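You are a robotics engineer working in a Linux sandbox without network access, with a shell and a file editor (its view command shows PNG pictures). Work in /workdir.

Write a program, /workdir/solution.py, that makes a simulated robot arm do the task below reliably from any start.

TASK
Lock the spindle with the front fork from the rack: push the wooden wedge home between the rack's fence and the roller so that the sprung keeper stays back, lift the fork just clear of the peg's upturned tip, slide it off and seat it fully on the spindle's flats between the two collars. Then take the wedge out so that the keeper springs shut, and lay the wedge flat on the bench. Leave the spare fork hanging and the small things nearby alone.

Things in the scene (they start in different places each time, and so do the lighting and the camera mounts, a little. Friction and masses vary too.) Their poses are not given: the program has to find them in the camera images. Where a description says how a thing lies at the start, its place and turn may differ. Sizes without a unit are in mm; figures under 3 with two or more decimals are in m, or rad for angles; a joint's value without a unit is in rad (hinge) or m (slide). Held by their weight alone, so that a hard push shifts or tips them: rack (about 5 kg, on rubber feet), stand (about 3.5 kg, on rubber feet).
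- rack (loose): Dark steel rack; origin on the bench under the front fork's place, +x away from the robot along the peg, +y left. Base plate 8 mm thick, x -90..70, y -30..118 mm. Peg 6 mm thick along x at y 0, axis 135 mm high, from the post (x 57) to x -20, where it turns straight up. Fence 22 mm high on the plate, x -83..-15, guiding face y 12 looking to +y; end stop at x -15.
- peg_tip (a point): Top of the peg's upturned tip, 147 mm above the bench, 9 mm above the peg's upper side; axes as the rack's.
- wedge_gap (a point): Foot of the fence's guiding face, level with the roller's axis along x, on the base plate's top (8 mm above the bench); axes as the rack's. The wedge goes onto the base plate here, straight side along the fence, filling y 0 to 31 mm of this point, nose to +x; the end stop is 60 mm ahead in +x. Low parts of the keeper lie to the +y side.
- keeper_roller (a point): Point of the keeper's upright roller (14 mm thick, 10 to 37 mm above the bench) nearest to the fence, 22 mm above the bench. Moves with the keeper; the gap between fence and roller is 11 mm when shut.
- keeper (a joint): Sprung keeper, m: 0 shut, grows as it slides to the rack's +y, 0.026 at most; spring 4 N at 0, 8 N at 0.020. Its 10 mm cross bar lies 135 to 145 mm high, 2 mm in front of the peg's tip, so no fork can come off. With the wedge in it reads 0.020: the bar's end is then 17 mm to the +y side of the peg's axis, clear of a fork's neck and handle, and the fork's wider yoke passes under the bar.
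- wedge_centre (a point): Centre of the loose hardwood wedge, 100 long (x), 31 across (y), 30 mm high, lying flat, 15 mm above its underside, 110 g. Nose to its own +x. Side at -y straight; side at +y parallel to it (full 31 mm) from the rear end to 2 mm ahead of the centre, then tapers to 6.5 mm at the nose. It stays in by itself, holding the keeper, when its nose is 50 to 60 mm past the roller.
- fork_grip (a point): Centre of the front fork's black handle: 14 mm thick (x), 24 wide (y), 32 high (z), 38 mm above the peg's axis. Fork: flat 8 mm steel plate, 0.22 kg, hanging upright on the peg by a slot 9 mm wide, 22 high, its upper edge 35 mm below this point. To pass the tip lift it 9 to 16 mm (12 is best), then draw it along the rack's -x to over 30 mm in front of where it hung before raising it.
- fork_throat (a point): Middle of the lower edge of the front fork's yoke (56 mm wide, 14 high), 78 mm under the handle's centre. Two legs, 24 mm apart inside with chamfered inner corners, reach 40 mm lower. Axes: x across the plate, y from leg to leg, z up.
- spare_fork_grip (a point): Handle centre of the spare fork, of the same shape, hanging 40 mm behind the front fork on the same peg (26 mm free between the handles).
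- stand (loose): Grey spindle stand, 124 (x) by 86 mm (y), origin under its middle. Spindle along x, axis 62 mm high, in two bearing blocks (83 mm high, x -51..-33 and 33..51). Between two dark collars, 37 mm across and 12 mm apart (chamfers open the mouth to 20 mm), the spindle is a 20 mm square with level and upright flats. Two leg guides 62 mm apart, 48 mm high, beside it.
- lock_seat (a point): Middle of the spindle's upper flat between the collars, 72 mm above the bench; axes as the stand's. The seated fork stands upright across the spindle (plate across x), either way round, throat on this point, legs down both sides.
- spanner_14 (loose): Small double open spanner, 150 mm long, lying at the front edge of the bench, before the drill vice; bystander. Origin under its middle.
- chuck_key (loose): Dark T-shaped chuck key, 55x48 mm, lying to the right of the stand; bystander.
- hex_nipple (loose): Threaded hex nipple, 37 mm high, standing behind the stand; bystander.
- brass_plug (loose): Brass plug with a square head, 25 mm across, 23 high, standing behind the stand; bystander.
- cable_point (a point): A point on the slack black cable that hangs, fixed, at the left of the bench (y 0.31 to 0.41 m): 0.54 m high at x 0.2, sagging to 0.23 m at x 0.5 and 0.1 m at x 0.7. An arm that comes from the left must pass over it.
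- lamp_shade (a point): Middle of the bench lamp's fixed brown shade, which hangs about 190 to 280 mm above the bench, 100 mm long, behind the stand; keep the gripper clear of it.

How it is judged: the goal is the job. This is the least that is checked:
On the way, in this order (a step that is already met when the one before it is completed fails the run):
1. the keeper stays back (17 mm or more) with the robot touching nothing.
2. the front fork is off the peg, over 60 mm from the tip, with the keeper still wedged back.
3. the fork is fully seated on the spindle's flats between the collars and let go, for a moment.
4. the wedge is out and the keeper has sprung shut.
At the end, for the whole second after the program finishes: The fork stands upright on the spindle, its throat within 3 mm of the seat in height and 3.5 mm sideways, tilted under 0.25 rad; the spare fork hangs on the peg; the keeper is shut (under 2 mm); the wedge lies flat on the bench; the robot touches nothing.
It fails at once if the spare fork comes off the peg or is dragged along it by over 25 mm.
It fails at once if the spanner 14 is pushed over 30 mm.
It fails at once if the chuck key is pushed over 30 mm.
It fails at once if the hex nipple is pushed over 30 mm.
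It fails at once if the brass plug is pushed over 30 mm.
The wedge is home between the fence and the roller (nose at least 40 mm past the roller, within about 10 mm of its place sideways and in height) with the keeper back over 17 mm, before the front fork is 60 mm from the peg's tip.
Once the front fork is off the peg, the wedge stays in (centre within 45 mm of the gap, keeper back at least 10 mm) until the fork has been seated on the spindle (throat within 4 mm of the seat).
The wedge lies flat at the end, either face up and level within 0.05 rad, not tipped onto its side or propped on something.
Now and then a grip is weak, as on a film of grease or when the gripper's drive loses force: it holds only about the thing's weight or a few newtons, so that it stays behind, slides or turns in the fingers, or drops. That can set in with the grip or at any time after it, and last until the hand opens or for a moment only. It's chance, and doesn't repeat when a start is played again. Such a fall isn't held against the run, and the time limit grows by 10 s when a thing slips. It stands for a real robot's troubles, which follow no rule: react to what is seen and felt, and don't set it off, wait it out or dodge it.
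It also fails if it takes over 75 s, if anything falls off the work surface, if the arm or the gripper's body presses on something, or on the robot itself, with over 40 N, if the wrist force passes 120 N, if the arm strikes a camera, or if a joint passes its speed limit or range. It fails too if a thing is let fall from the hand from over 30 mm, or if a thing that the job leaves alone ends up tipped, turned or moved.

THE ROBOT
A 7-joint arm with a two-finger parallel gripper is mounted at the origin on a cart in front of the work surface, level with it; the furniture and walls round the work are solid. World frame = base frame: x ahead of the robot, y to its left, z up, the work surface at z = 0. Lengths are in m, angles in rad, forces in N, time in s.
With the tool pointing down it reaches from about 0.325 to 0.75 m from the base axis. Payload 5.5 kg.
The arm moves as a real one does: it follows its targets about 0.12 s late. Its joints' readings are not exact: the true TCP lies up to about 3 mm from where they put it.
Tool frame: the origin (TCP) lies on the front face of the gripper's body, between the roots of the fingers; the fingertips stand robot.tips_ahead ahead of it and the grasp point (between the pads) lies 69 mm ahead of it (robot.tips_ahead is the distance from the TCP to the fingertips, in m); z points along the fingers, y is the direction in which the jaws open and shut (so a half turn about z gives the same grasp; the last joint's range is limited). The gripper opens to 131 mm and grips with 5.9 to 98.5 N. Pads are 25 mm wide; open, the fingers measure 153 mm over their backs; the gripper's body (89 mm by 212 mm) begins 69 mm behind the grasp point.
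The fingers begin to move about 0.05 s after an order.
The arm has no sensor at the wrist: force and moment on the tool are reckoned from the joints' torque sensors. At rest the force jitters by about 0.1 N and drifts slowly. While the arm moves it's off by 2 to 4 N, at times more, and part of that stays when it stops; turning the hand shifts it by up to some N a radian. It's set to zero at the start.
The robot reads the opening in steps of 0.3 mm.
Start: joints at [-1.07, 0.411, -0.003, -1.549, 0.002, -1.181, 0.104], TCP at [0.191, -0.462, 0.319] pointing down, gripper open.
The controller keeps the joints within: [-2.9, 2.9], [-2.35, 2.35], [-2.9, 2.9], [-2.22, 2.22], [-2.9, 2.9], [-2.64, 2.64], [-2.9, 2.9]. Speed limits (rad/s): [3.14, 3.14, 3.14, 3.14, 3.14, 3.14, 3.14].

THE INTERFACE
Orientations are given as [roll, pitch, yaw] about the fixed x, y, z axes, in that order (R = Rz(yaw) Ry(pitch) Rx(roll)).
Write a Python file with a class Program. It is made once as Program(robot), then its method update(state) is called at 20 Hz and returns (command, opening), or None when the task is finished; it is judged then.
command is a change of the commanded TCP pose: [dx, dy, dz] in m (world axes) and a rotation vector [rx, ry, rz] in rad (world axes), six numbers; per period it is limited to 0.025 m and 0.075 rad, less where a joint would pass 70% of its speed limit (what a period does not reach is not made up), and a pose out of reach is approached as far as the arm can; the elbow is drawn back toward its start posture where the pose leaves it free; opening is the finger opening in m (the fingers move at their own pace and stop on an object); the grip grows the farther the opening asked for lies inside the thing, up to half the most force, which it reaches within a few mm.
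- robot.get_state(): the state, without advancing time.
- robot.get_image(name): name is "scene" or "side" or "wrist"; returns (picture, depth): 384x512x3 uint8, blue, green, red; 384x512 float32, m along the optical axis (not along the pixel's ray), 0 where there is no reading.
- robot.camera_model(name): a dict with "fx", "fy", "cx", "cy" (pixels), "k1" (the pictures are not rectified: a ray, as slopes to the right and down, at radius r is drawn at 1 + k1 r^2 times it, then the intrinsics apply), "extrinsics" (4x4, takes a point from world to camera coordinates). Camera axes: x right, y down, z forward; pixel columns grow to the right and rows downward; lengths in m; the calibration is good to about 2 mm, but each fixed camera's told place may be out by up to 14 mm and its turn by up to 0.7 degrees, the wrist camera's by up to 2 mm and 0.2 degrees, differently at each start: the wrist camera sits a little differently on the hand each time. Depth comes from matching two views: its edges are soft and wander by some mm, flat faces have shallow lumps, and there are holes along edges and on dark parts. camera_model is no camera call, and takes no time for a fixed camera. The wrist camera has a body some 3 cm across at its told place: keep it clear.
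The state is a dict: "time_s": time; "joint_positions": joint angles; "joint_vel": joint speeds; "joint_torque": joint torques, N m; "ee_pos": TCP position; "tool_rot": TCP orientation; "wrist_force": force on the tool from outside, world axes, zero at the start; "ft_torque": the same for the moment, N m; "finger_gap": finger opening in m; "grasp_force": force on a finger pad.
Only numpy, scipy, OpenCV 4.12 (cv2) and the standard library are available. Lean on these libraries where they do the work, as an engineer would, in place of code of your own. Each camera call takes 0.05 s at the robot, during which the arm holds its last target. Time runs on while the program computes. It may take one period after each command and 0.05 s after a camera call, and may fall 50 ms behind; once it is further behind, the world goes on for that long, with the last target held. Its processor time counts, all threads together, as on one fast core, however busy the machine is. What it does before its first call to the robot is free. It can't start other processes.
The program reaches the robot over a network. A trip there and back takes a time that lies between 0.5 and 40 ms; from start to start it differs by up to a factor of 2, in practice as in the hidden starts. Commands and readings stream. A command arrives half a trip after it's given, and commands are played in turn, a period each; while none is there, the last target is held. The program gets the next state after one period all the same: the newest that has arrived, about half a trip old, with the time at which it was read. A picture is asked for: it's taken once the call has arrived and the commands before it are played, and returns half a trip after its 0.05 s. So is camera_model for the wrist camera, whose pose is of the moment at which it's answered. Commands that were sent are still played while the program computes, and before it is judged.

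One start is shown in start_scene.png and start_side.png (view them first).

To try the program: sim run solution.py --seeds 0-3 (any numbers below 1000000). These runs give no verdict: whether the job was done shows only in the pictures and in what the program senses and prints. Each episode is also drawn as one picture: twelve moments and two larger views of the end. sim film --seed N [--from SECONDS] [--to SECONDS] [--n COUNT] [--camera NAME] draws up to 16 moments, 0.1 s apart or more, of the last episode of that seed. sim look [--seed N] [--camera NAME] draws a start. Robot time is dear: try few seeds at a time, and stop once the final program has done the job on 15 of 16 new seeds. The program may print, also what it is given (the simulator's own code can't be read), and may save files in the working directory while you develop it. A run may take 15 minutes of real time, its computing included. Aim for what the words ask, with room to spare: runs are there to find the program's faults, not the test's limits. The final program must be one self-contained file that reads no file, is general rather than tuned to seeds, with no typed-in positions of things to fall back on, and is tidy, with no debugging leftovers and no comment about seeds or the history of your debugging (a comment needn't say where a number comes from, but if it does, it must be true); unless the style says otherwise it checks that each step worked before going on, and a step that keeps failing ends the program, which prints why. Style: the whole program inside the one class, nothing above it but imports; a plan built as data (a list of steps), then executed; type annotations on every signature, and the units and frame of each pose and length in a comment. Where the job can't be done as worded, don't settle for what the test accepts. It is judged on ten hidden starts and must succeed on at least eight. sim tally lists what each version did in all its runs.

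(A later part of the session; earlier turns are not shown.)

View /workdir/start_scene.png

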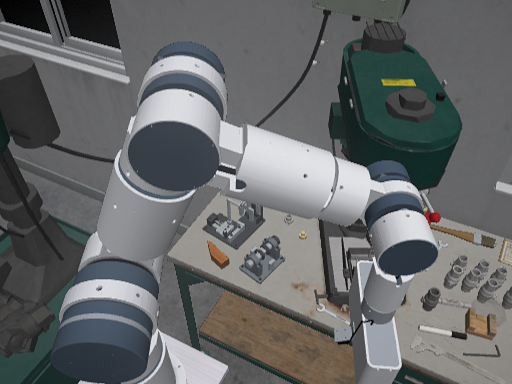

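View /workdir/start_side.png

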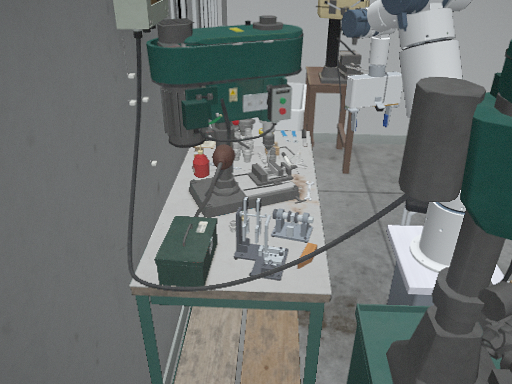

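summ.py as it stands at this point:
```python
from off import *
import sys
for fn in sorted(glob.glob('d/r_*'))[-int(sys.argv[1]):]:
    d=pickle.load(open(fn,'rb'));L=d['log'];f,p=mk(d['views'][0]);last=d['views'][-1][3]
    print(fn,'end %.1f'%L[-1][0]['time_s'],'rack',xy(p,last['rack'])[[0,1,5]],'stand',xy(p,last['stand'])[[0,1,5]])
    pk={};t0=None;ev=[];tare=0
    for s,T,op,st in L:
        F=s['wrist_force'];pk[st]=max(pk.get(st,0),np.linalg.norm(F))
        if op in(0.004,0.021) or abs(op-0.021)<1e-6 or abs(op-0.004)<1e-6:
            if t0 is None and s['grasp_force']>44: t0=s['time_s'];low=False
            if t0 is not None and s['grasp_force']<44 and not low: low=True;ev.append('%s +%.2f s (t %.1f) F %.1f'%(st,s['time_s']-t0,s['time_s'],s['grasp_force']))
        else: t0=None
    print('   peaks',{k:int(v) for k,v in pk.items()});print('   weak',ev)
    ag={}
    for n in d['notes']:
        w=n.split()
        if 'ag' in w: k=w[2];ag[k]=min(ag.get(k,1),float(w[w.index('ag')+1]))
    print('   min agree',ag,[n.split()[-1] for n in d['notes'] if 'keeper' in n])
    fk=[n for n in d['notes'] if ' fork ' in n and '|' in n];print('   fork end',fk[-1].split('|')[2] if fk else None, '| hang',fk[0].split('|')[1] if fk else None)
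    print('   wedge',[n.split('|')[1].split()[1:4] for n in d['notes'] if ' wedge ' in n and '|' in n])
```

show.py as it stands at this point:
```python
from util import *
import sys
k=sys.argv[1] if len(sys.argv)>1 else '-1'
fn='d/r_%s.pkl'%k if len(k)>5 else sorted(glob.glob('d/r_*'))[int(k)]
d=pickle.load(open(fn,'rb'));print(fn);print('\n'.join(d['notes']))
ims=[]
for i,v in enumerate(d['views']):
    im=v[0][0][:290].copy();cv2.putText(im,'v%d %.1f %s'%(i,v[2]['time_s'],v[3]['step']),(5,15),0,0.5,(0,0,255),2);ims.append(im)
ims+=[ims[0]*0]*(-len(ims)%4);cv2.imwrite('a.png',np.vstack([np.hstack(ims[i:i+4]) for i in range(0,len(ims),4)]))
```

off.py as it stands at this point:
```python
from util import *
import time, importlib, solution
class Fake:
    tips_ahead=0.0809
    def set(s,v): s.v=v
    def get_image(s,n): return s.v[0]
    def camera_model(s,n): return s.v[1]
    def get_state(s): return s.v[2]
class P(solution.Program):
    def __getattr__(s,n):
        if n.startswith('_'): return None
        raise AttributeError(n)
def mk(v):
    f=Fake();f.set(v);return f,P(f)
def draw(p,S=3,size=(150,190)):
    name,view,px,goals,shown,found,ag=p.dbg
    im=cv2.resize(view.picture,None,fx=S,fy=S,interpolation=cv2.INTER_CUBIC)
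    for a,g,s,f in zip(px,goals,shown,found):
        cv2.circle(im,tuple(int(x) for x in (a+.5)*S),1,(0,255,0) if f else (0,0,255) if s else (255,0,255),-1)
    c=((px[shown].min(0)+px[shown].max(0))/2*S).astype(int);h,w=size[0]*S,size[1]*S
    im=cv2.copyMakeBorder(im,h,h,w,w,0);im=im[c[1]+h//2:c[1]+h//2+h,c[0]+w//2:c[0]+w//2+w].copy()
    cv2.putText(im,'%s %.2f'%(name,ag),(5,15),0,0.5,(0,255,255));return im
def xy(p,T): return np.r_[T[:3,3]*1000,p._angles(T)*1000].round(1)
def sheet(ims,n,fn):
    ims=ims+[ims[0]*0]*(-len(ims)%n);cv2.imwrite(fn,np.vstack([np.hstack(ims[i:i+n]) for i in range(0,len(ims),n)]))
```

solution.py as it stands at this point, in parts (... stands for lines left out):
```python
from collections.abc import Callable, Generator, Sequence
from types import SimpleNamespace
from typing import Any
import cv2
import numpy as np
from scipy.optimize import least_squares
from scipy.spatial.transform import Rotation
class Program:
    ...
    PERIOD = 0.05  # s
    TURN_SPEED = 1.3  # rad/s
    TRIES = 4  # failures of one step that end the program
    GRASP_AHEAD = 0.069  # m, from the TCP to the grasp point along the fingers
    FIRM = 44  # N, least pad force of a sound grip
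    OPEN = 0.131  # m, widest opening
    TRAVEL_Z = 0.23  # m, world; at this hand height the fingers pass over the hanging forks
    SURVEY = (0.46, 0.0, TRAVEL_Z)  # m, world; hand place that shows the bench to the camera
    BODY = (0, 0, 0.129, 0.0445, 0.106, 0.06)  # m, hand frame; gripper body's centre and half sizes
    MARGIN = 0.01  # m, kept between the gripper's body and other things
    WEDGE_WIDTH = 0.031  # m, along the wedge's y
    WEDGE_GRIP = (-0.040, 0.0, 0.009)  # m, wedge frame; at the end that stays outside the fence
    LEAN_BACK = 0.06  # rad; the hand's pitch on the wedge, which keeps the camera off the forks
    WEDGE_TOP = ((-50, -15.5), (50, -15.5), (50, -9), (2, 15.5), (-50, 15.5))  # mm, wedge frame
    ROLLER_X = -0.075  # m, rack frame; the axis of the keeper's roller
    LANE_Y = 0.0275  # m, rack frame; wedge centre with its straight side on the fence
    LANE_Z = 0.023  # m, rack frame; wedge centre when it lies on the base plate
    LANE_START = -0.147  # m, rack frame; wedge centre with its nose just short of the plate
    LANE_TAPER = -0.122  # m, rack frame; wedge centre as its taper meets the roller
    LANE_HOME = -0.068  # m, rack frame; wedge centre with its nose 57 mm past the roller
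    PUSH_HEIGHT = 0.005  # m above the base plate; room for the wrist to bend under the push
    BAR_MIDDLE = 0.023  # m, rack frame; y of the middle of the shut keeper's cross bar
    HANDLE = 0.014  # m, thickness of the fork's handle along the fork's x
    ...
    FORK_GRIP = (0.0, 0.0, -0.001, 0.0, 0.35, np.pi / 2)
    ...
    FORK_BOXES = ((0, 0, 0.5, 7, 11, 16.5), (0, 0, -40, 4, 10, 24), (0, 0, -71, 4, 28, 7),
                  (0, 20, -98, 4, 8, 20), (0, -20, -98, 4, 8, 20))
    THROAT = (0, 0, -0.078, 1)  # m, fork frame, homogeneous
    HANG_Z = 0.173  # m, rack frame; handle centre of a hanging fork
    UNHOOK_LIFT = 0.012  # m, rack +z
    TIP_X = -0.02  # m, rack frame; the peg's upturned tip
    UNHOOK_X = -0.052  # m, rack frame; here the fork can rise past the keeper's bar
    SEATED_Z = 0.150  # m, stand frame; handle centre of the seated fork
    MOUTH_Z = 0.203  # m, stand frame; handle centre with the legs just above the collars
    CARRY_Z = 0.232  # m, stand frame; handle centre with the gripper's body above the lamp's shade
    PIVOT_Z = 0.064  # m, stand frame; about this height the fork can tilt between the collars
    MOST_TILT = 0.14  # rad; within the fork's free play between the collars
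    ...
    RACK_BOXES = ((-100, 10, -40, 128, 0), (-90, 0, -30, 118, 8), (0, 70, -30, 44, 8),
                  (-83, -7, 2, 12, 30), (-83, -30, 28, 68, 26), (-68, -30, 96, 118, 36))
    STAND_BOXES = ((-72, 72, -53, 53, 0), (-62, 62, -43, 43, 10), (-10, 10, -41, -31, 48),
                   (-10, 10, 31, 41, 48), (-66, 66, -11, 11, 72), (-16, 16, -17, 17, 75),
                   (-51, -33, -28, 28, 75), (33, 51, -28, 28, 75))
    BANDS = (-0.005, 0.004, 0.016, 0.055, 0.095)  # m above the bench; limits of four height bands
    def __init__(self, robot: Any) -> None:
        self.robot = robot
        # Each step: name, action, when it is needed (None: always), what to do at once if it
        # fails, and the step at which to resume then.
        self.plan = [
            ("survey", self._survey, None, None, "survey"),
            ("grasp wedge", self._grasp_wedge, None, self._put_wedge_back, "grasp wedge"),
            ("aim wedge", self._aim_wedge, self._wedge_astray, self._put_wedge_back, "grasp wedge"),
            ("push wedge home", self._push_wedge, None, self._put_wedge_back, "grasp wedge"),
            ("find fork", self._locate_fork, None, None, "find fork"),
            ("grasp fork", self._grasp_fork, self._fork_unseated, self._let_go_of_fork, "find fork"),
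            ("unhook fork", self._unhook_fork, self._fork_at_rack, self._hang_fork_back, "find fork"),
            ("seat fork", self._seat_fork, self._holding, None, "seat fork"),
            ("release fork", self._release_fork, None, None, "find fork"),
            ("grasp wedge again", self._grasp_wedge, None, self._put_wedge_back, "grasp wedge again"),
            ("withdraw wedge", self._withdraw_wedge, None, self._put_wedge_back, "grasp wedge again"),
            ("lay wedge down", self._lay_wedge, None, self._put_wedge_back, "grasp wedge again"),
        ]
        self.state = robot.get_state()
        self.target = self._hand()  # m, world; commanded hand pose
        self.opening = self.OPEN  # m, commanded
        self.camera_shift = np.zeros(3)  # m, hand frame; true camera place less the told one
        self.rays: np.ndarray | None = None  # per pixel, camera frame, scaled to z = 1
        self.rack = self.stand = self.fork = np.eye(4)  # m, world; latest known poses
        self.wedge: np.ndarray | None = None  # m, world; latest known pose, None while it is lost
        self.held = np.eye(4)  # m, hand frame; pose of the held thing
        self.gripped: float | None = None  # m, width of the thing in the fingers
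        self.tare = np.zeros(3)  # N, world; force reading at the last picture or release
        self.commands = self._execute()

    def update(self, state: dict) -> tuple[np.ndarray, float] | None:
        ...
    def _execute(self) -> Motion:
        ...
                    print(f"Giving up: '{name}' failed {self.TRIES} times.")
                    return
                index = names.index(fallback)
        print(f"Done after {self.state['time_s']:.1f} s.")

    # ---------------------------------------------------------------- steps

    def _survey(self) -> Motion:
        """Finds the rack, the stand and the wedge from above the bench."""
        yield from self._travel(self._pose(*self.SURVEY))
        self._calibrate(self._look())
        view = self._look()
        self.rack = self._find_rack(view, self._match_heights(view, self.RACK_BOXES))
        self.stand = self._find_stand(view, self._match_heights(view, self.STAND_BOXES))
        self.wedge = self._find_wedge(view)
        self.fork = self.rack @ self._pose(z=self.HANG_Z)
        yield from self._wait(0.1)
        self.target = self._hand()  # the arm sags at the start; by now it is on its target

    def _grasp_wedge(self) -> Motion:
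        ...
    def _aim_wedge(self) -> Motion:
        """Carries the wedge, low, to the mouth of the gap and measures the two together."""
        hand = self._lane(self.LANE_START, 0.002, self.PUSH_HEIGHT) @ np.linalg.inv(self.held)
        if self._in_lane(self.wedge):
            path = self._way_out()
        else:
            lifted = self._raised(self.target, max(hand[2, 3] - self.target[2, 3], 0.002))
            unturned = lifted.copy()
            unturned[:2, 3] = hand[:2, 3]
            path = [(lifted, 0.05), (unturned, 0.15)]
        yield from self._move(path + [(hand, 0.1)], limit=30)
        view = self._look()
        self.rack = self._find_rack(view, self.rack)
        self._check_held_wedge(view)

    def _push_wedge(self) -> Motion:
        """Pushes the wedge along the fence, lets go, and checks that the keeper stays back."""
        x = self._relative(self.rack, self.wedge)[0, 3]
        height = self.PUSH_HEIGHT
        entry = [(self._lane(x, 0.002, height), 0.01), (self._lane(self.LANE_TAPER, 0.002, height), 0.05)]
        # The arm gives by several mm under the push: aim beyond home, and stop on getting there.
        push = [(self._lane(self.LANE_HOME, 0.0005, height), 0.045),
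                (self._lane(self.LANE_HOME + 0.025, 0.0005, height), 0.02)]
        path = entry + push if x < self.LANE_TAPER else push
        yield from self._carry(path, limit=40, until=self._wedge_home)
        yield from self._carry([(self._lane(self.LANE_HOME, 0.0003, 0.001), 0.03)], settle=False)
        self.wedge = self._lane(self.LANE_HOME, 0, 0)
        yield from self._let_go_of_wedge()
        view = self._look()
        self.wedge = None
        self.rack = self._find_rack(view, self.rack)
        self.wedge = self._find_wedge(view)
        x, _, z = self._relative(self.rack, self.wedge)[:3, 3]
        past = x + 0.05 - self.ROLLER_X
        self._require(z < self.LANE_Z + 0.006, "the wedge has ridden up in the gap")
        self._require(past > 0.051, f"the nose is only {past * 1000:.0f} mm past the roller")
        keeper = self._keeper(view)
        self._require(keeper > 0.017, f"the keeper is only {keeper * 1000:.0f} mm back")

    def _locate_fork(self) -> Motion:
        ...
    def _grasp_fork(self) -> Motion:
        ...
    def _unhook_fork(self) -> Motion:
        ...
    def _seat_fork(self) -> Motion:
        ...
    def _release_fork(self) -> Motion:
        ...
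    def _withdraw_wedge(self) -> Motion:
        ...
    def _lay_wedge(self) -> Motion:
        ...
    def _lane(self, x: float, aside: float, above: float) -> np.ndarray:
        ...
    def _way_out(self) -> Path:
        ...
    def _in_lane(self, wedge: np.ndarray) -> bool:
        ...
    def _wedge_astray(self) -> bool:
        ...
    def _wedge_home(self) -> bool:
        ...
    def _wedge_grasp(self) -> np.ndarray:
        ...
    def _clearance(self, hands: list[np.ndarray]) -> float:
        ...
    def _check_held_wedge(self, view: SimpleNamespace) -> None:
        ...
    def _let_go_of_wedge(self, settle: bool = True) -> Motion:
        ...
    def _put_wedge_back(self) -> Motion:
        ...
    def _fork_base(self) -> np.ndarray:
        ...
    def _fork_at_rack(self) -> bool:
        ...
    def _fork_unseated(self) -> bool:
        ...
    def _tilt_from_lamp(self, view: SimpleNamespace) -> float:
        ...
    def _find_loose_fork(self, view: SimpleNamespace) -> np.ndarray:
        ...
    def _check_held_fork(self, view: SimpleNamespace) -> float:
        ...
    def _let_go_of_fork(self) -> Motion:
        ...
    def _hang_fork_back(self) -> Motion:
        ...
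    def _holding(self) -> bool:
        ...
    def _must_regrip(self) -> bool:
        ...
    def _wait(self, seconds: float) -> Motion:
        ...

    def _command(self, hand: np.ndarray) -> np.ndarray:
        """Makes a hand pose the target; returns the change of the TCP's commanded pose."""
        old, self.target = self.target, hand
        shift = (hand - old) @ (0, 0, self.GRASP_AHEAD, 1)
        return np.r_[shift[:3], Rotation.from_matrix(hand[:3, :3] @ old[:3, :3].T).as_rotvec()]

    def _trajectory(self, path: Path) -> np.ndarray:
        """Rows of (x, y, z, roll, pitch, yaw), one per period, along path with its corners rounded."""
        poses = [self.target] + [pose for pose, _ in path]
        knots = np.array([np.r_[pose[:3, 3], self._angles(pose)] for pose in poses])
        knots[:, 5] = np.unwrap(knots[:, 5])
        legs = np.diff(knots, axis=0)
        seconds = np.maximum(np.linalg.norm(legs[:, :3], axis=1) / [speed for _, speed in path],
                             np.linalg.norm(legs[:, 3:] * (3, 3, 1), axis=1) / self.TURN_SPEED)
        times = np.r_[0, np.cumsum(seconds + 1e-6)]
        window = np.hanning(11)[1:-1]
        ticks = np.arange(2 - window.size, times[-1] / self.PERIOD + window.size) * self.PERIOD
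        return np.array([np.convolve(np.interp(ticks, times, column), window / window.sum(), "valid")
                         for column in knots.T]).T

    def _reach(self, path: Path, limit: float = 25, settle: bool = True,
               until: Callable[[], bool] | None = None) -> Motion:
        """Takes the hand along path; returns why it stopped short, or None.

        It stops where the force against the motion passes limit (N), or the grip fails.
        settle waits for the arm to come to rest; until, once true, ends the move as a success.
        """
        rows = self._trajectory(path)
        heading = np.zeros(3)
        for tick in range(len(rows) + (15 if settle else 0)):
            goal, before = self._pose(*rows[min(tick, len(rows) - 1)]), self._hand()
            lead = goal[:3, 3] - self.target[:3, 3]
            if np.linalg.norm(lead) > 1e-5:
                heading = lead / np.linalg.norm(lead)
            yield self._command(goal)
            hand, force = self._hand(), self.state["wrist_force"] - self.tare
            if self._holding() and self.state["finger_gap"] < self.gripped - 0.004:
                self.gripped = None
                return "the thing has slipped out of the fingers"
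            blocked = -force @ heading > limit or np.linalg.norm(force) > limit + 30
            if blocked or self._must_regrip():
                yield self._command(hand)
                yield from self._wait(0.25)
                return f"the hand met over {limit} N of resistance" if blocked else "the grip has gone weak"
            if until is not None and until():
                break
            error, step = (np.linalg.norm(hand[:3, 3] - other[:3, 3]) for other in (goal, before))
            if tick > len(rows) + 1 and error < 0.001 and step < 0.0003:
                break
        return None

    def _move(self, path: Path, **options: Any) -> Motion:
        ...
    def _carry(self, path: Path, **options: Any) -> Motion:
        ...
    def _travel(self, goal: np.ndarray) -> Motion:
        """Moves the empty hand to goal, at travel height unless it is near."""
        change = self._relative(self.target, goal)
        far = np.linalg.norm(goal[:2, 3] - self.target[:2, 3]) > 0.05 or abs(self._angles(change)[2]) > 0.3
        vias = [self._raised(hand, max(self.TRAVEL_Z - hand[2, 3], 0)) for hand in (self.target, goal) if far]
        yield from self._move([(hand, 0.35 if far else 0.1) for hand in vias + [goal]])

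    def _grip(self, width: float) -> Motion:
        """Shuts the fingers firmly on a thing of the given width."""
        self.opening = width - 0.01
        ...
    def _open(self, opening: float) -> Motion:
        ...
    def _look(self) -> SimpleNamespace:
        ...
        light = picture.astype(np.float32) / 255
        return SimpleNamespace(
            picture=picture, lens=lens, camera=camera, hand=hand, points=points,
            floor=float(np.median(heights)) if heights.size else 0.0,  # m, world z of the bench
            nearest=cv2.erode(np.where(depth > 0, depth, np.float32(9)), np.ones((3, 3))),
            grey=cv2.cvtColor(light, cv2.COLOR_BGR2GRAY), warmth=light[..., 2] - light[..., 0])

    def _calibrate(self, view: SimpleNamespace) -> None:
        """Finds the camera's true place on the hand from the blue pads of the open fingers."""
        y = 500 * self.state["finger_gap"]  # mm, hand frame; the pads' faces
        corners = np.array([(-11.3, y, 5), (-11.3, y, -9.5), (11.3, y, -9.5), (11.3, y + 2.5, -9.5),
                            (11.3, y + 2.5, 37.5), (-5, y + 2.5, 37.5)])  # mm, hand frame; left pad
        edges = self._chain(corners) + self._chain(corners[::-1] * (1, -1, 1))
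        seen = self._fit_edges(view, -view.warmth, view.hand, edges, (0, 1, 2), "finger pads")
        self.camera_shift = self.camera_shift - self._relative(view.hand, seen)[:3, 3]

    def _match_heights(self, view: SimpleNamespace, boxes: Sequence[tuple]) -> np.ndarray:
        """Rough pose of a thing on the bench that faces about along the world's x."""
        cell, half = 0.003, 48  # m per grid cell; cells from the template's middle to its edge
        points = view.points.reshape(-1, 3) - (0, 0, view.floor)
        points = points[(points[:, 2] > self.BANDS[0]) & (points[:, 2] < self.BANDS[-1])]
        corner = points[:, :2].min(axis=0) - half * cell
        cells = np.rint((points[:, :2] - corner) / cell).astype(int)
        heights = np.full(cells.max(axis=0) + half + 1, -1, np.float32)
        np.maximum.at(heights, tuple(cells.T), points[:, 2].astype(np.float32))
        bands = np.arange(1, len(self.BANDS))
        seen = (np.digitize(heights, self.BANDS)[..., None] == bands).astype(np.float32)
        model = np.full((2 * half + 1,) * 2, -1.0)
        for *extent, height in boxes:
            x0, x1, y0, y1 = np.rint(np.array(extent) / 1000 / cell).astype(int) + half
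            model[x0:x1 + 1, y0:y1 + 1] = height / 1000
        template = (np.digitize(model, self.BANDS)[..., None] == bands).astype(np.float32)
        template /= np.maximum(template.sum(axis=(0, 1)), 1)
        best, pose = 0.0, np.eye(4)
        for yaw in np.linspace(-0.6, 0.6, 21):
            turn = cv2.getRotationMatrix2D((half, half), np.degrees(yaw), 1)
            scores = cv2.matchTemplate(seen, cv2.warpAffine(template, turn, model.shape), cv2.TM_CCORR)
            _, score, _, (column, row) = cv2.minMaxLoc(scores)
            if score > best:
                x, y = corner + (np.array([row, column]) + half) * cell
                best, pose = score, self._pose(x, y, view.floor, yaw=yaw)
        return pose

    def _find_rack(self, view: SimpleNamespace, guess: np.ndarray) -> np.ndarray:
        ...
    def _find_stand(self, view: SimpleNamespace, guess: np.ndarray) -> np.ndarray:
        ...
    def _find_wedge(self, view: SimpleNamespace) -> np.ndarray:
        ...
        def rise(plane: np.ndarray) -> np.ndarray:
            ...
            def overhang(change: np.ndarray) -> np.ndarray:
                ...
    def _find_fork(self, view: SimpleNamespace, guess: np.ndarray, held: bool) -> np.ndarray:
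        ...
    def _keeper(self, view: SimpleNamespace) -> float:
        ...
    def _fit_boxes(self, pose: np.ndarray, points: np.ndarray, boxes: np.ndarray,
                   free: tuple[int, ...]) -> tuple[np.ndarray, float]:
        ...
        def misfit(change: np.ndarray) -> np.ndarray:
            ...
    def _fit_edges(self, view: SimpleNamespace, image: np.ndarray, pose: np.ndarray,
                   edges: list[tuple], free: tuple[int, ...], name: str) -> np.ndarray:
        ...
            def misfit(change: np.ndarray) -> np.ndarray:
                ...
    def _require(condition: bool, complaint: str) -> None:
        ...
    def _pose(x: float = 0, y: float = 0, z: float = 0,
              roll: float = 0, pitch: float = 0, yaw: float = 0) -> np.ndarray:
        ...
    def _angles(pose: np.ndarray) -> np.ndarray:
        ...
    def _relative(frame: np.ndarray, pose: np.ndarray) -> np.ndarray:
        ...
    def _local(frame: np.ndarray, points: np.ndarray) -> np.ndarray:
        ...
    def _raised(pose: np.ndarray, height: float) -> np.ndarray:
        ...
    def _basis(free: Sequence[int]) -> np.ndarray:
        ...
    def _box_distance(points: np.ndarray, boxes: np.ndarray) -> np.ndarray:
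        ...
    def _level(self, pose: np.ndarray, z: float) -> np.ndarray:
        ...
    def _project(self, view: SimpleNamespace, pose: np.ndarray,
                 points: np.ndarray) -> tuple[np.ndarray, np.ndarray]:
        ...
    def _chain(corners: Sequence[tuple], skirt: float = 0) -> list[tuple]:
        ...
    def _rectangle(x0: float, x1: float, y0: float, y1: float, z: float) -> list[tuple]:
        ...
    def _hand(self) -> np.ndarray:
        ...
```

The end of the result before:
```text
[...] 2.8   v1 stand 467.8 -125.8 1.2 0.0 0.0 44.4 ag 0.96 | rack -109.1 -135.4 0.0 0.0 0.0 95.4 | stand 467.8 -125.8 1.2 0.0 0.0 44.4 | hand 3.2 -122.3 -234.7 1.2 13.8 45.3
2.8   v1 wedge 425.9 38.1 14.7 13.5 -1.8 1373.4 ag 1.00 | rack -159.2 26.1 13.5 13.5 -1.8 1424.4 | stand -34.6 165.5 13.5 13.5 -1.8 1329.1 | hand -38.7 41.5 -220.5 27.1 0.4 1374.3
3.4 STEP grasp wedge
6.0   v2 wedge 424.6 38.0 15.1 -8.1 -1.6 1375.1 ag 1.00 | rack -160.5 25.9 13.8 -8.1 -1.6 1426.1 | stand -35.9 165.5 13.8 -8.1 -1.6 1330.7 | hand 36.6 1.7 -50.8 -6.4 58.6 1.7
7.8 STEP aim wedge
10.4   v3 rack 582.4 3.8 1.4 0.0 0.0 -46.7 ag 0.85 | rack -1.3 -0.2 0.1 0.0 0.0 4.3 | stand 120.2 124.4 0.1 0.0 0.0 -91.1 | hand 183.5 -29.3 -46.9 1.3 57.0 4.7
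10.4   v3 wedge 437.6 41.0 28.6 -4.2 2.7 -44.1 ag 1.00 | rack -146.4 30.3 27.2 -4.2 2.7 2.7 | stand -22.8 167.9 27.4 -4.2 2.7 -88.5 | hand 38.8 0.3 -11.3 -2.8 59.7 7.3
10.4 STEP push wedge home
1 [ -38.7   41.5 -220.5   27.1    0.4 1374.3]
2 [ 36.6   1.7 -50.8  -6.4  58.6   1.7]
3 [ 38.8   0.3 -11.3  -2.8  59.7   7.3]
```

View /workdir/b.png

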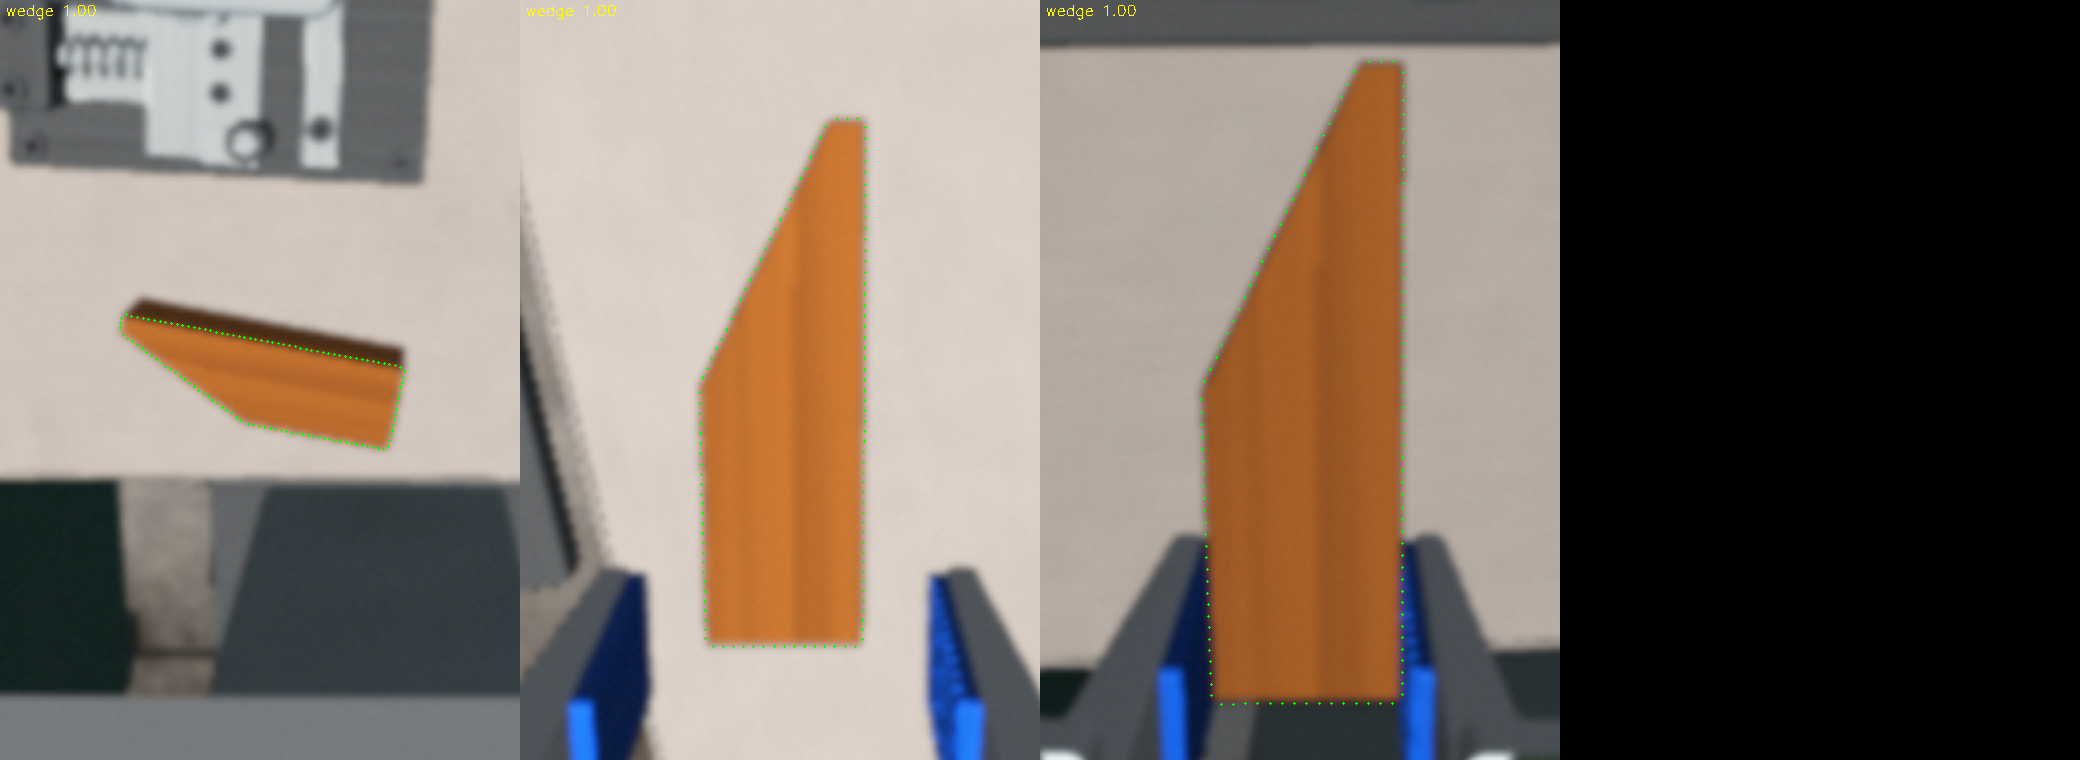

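```bash
cd /workdir && cp solution.py sol_v18.py && python3 - <<'EOF'
s=open('solution.py').read()
def rep(a,b):
    global s
    assert s.count(a)==1,(a,s.count(a))
    s=s.replace(a,b)
rep('''            ("survey", self._survey, None, None, "survey"),
''','''            ("calibrate camera", self._calibrate, None, None, "calibrate camera"),
            ("survey", self._survey, None, None, "survey"),
''')
rep('''            ("push wedge home", self._push_wedge, None, self._put_wedge_back, "grasp wedge"),
''','''            ("check aim", self._check_aim, self._wedge_astray, self._put_wedge_back, "survey"),
            ("push wedge home", self._push_wedge, None, self._put_wedge_back, "survey"),
''')
a=s.index("    def _calibrate(");b=s.index("    def _match_heights(")
s=s[:a]+s[b:]
rep('''    def _survey(self) -> Motion:
        """Finds the rack, the stand and the wedge from above the bench."""
        yield from self._travel(self._pose(*self.SURVEY))
        self._calibrate(self._look())
        view''','''    def _calibrate(self) -> Motion:
        """Finds the camera's true place on the hand from the blue pads of the open fingers."""
        yield from self._travel(self._pose(*self.SURVEY))
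        view = self._look()
        y = 500 * self.state["finger_gap"]  # mm, hand frame; the pads' faces
        corners = np.array([(-11.3, y, 5), (-11.3, y, -9.5), (11.3, y, -9.5), (11.3, y + 2.5, -9.5),
                            (11.3, y + 2.5, 37.5), (-5, y + 2.5, 37.5)])  # mm, hand frame; left pad
        edges = self._chain(corners) + self._chain(corners[::-1] * (1, -1, 1))
        seen = self._fit_edges(view, -view.warmth, view.hand, edges, (0, 1, 2), "finger pads")
        self.camera_shift = self.camera_shift - self._relative(view.hand, seen)[:3, 3]
        yield from self._wait(0.3)
        self.target = self._hand()  # the arm sags at the start; by now it is on its target

    def _survey(self) -> Motion:
        """Finds the rack, the stand and the wedge from above the bench."""
        yield from self._travel(self._pose(*self.SURVEY))
        view''')
rep('''        self.fork = self.rack @ self._pose(z=self.HANG_Z)
        yield from self._wait(0.1)
        self.target = self._hand()  # the arm sags at the start; by now it is on its target
''','''        self.fork = self.rack @ self._pose(z=self.HANG_Z)
''')
rep('''"""Carries the wedge, low, to the mouth of the gap and measures the two together."""''','''"""Carries the wedge, low, to the mouth of the gap."""''')
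rep('''        yield from self._move(path + [(hand, 0.1)], limit=30)
        view = self._look()
''','''        yield from self._move(path + [(hand, 0.1)], limit=30)

    def _check_aim(self) -> Motion:
        """Measures the rack and the held wedge in one picture."""
        yield from self._wait(self.PERIOD)
        view = self._look()
''')
rep('''        entry = [(self._lane(x, 0.002, height), 0.01), (self._lane(self.LANE_TAPER, 0.002, height), 0.05)]
''','''        if x < self.LANE_TAPER:
            entry = [(self._lane(x, 0.002, height), 0.01), (self._lane(self.LANE_TAPER, 0.002, height), 0.04)]
            yield from self._carry(entry, limit=15, settle=False)
''')
rep('''        path = entry + push if x < self.LANE_TAPER else push
        yield from self._carry(path, limit=40, until=self._wedge_home)
''','''        yield from self._carry(push, limit=40, until=self._wedge_home)
''')
rep('''    def _trajectory(self, path: Path) -> np.ndarray:
        """Rows of (x, y, z, roll, pitch, yaw), one per period, along path with its corners rounded."""
        poses = [self.target] + [pose for pose, _ in path]
        knots = np.array([np.r_[pose[:3, 3], self._angles(pose)] for pose in poses])
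        knots[:, 5] = np.unwrap(knots[:, 5])
''','''    def _knots(self, poses: list[np.ndarray]) -> np.ndarray:
        """Rows of (x, y, z, roll, pitch, yaw), world frame, for the target and then for poses."""
        knots = np.array([np.r_[pose[:3, 3], self._angles(pose)] for pose in [self.target] + poses])
        knots[:, 5] = np.unwrap(knots[:, 5])
        return knots

    def _halt(self, hand: np.ndarray) -> Motion:
        """Draws the target back to the hand, in steps too small for the controller to cut short."""
        start, end = self._knots([hand])
        steps = int(np.linalg.norm((end - start) / np.repeat((0.012, 0.04), 3))) + 1  # m and rad per step
        for row in np.linspace(start, end, steps + 1)[1:]:
            yield self._command(self._pose(*row))
        yield from self._wait(0.25)

    def _trajectory(self, path: Path) -> np.ndarray:
        """Rows like the knots', one per period, along path with its corners rounded."""
        knots = self._knots([pose for pose, _ in path])
''')
rep('''                yield self._command(hand)
                yield from self._wait(0.25)
''','''                yield from self._halt(hand)
''')
rep('''        yield from self._move([(hand, 0.35 if far else 0.1) for hand in vias + [goal]])
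''','''        yield from self._move([(hand, 0.35 if far else 0.1) for hand in vias + [goal]])
        target, hand = self._knots([self._hand()])
        if np.any(np.abs(hand - target) > np.repeat((0.004, 0.02), 3)):  # m and rad
            self.target = self._hand()  # the controller has cut commands short and will not make them up
''')
open('solution.py','w').write(s)
EOF
awk 'length>110{print FILENAME": "FNR": "length}' solution.py
(echo "FAULTS=[('aim wedge',1.3,4,False),('push wedge home',2.2,4,False)]; MARGIN=0"; cat fault_base.txt) > f.txt; python3 mkdbg.py f.txt; cp dbg.py ff.py; sim run ff.py --seeds 410; python3 summ.py 1; python3 show.py -1 | sed -n '1,/find fork/p' | cut -c1-220
python3 - <<'EOF'
from off import *
d=pickle.load(open(sorted(glob.glob('d/r_*'))[-1],'rb'));L=d['log'];f,p=mk(d['views'][0])
m=np.array([[np.linalg.norm(((b[1]-a[1])@(0,0,.069,1))[:3]),R.from_matrix(b[1][:3,:3]@a[1][:3,:3].T).magnitude(),b[0]['time_s']] for a,b in zip(L,L[1:])])
print('largest step',m[m[:,0].argmax()],m[m[:,1].argmax()])
for X in d['views']:
    t=X[2]['time_s'];e=[l for l in L if l[0]['time_s']<t][-1];p.state=X[2];print('%.1f'%t,xy(p,p._relative(e[1],p._hand())))
EOF
```

View /workdir/a.png

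```text
seed 410: ran (63.96 s, 1.37 s of it while the program computed)
  peaks (forces smoothed over 0.04 s; joint_speed as a share of its limit): {'wrist_N': 38.15, 'joint_speed': 0.44}
  printed:
    9.1 s: 'aim wedge' failed: the grip has gone weak
    FAULT at 13.9 in aim wedge
    14.4 s: 'aim wedge' failed: the grip has gone weak
    FAULT at 22.2 in push wedge home
    22.6 s: 'push wedge home' failed: the grip has gone weak
    Done after 62.6 s.
    log 1799226117211
seed 410 drawn, picture: /workdir/pics/film_79_410.png
1 run
d/r_1799226117211.pkl end 62.5 rack [584.    7.  -48.5] stand [ 467.9 -125.4   52. ]
   peaks {'calibrate camera': 3, 'survey': 3, 'grasp wedge': 7, 'aim wedge': 38, 'check aim': 2, 'push wedge home': 17, 'find fork': 4, 'grasp fork': 4, 'unhook fork': 4, 'seat fork': 6, 'release fork': 3, 'grasp wedge again': 8, 'withdraw wedge': 14, 'lay wedge down': 3}
   weak ['aim wedge +0.20 s (t 8.8) F 14.9', 'aim wedge +1.50 s (t 14.0) F 0.0', 'push wedge home +4.41 s (t 22.3) F 1.0']
   min agree {'finger': 0.84, 'rack': 0.71, 'stand': 0.94, 'wedge': 1, 'fork': 0.85} ['19.9', '-2.6']
   fork end  stand -0.0 -1.3 149.9 2.8 -0.7 0.3  | hang  rack -1.8 -0.9 172.8 9.9 -1.4 -0.0 
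   wedge [['-159.2', '26.0', '13.4'], ['-160.6', '26.2', '13.7'], ['-160.4', '26.1', '13.8'], ['-161.3', '61.1', '13.7'], ['-145.6', '29.9', '28.2'], ['-97.4', '27.3', '21.4'], ['-99.3', '28.5', '21.5'], ['-145.7', '28.8', '29.0'], ['-67.1', '27.8', '24.7'], ['-67.9', '25.0', '25.9'], ['-147.3', '26.1', '30.1'], ['-144.4', '27.7', '14.9']]
d/r_1799226117211.pkl
0.0 STEP calibrate camera
2.8   v0 finger pads 460.6 -4.5 235.6 -0.6 -13.9 -0.7 ag 0.84 | rack 460.6 -4.5 235.6 -0.6 -13.9 -0.7 | stand 460.6 -4.5 235.6 -0.6 -13.9 -0.7 | hand -1.0 -1.2 -0.2 0.0 0.0 -0.0
3.1 STEP survey
3.8   v1 rack 583.7 3.8 1.4 0.0 0.0 -50.6 ag 0.90 | rack 583.7 3.8 1.4 0.0 0.0 -50.6 | stand 583.7 3.8 1.4 0.0 0.0 -50.6 | hand 123.6 3.7 -228.6 -0.1 0.1 -50.7
3.8   v1 stand 467.8 -125.9 1.4 0.0 0.0 47.3 ag 0.94 | rack -109.2 -135.4 0.0 0.0 0.0 97.9 | stand 467.8 -125.9 1.4 0.0 0.0 47.3 | hand 7.7 -126.0 -228.6 -0.1 0.1 47.2
3.8   v1 wedge 426.0 37.8 14.8 8.2 1.1 1373.4 ag 1.00 | rack -159.2 26.0 13.4 8.2 1.1 1424.0 | stand -34.0 165.5 13.4 8.2 1.1 1326.1 | hand -34.0 37.7 -215.2 8.3 1.2 1373.3
3.8 STEP grasp wedge
6.9   v2 wedge 424.6 38.0 15.1 -11.7 -2.0 1376.7 ag 1.00 | rack -160.6 26.2 13.7 -11.7 -2.0 1427.4 | stand -35.4 165.8 13.7 -11.7 -2.0 1329.5 | hand 36.7 2.1 -51.0 -9.6 58.5 3.3
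8.7 STEP aim wedge
10.4 STEP grasp wedge
11.2   v3 wedge 424.8 37.9 15.2 -4.6 -1.5 1373.8 ag 1.00 | rack -160.4 26.1 13.8 -4.6 -1.5 1424.5 | stand -35.2 165.7 13.8 -4.6 -1.5 1326.6 | hand 37.3 -0.0 -52.7 -4.4 57.6 -4.6
12.6 STEP aim wedge
15.8 STEP grasp wedge
16.6   v4 wedge 425.7 72.9 15.1 -14.0 -2.2 771.5 ag 1.00 | rack -161.3 61.1 13.7 -14.0 -2.2 822.2 | stand -32.7 200.6 13.7 -14.0 -2.2 724.3 | hand 35.8 1.7 -52.6 -12.6 57.9 19.6
18.0 STEP aim wedge
20.0 STEP check aim
20.1   v5 rack 582.2 4.0 1.2 0.0 0.0 -46.0 ag 0.86 | rack -1.5 0.2 -0.2 0.0 0.0 4.7 | stand 120.4 124.4 -0.2 0.0 0.0 -93.2 | hand 182.9 -29.2 -47.7 0.6 57.7 4.7
20.1   v5 wedge 438.1 40.6 29.4 -4.4 -0.1 -50.8 ag 1.00 | rack -145.6 29.9 28.2 -4.4 -0.1 -4.8 | stand -21.8 167.7 28.0 -4.4 -0.1 -98.0 | hand 39.0 0.0 -11.1 -4.0 57.6 -0.1
20.1 STEP push wedge home
24.5 STEP survey
26.7   v6 rack 584.0 3.4 1.7 0.0 0.0 -49.2 ag 0.87 | rack 1.8 -0.5 0.5 0.0 0.0 -3.3 | stand 122.1 123.7 0.3 0.0 0.0 -96.5 | hand 124.2 3.3 -228.1 -0.1 -0.3 -49.8
26.7   v6 stand 468.3 -126.5 1.7 0.0 0.0 45.1 ag 0.96 | rack -109.2 -135.5 0.0 0.0 0.0 94.3 | stand 0.4 -0.6 0.3 0.0 0.0 -2.2 | hand 8.4 -126.6 -228.1 -0.1 -0.3 44.5
26.7   v6 wedge 488.0 35.5 23.1 -24.1 -89.5 -38.7 ag 1.00 | rack -97.4 27.3 21.4 -24.1 -89.5 10.6 | stand 27.1 160.9 21.4 -24.1 -89.5 -83.8 | hand 28.2 35.3 -206.7 -24.2 -89.8 -39.2
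26.7 STEP grasp wedge
29.6   v7 wedge 486.2 36.8 23.1 -2.1 -90.7 -40.7 ag 1.00 | rack -99.3 28.5 21.5 -2.1 -90.7 8.6 | stand 25.3 162.3 21.5 -2.1 -90.7 -85.8 | hand 31.1 0.9 -50.9 -2.9 59.6 -1.4
31.0 STEP aim wedge
32.9 STEP check aim
33.0   v8 rack 582.1 4.3 0.8 0.0 0.0 -48.2 ag 0.86 | rack -1.9 0.7 -0.9 0.0 0.0 1.0 | stand 119.6 125.5 -0.9 0.0 0.0 -93.3 | hand 183.3 -28.7 -48.8 -0.1 59.6 1.2
33.0   v8 wedge 437.9 40.1 29.8 -5.2 -1.5 -52.2 ag 1.00 | rack -145.7 28.8 29.0 -5.2 -1.5 -4.0 | stand -22.8 167.8 28.1 -5.2 -1.5 -97.3 | hand 39.5 -0.1 -11.1 -5.5 58.1 -2.7
33.0 STEP push wedge home
37.7   v9 rack 582.8 4.3 1.2 0.0 0.0 -48.5 ag 0.82 | rack 0.8 0.0 0.4 0.0 0.0 -0.3 | stand 120.4 125.5 -0.5 0.0 0.0 -93.6 | hand 110.6 -27.6 -78.3 1.2 56.9 -3.1
37.7   v9 wedge 517.1 35.2 25.9 -12.2 -1.4 -46.5 ag 1.00 | rack -67.1 27.8 24.7 -12.2 -1.4 2.1 | stand 56.1 159.4 24.2 -12.2 -1.4 -91.6 | hand 45.0 0.3 -49.7 -10.9 55.5 -1.1
37.7   keeper 19.9
37.7 STEP find fork
largest step [0.0175 0.0388 0.4   ] [ 0.0003  0.065  13.75  ]
2.8 [ 0.   0.1  0.   0.1 -0.1 -0.1]
3.8 [ 0.1  0.1  0.   0.1 -0.1 -1.2]
6.9 [ 0.2 -0.6  0.  -1.9 -0.4  0.1]
11.2 [-0.3 -0.2  0.3 -0.3  0.9  1.8]
16.6 [ 0.3 -0.3  0.2 -0.3 -0.2 -0.2]
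20.1 [ 0.  -0.1 -0.1 -0.4  0.3 -0.1]
26.7 [-0.1  0.1 -0.1  0.1  0.3  0.6]
29.6 [ 0.5  0.3  0.3  0.5 -0.8 -0.6]
33.0 [-0.  -0.   0.3  0.2 -0.6 -0.3]
37.7 [-0.8 -0.4 -0.7 -1.2  1.2  0.2]
40.7 [-0.4  0.3 -0.1  0.5  1.2  0.5]
44.2 [ 0.1  0.  -0.4  0.6  0.1  0.2]
47.8 [-0.9  0.4  0.1  0.3  1.5  0.5]
50.5 [-0.7 -0.   0.1 -0.1  2.   0.4]
51.9 [ 0.7  0.4 -0.7  0.9  0.8  1.7]
55.3 [-0.4 -0.1 -0.7 -0.6  1.6  0.1]
58.7 [ 0.3  0.1  0.1  0.2 -0.4  0.1]
62.6 [ 0.6  0.1  0.5  0.1 -1.1 -0. ]
```

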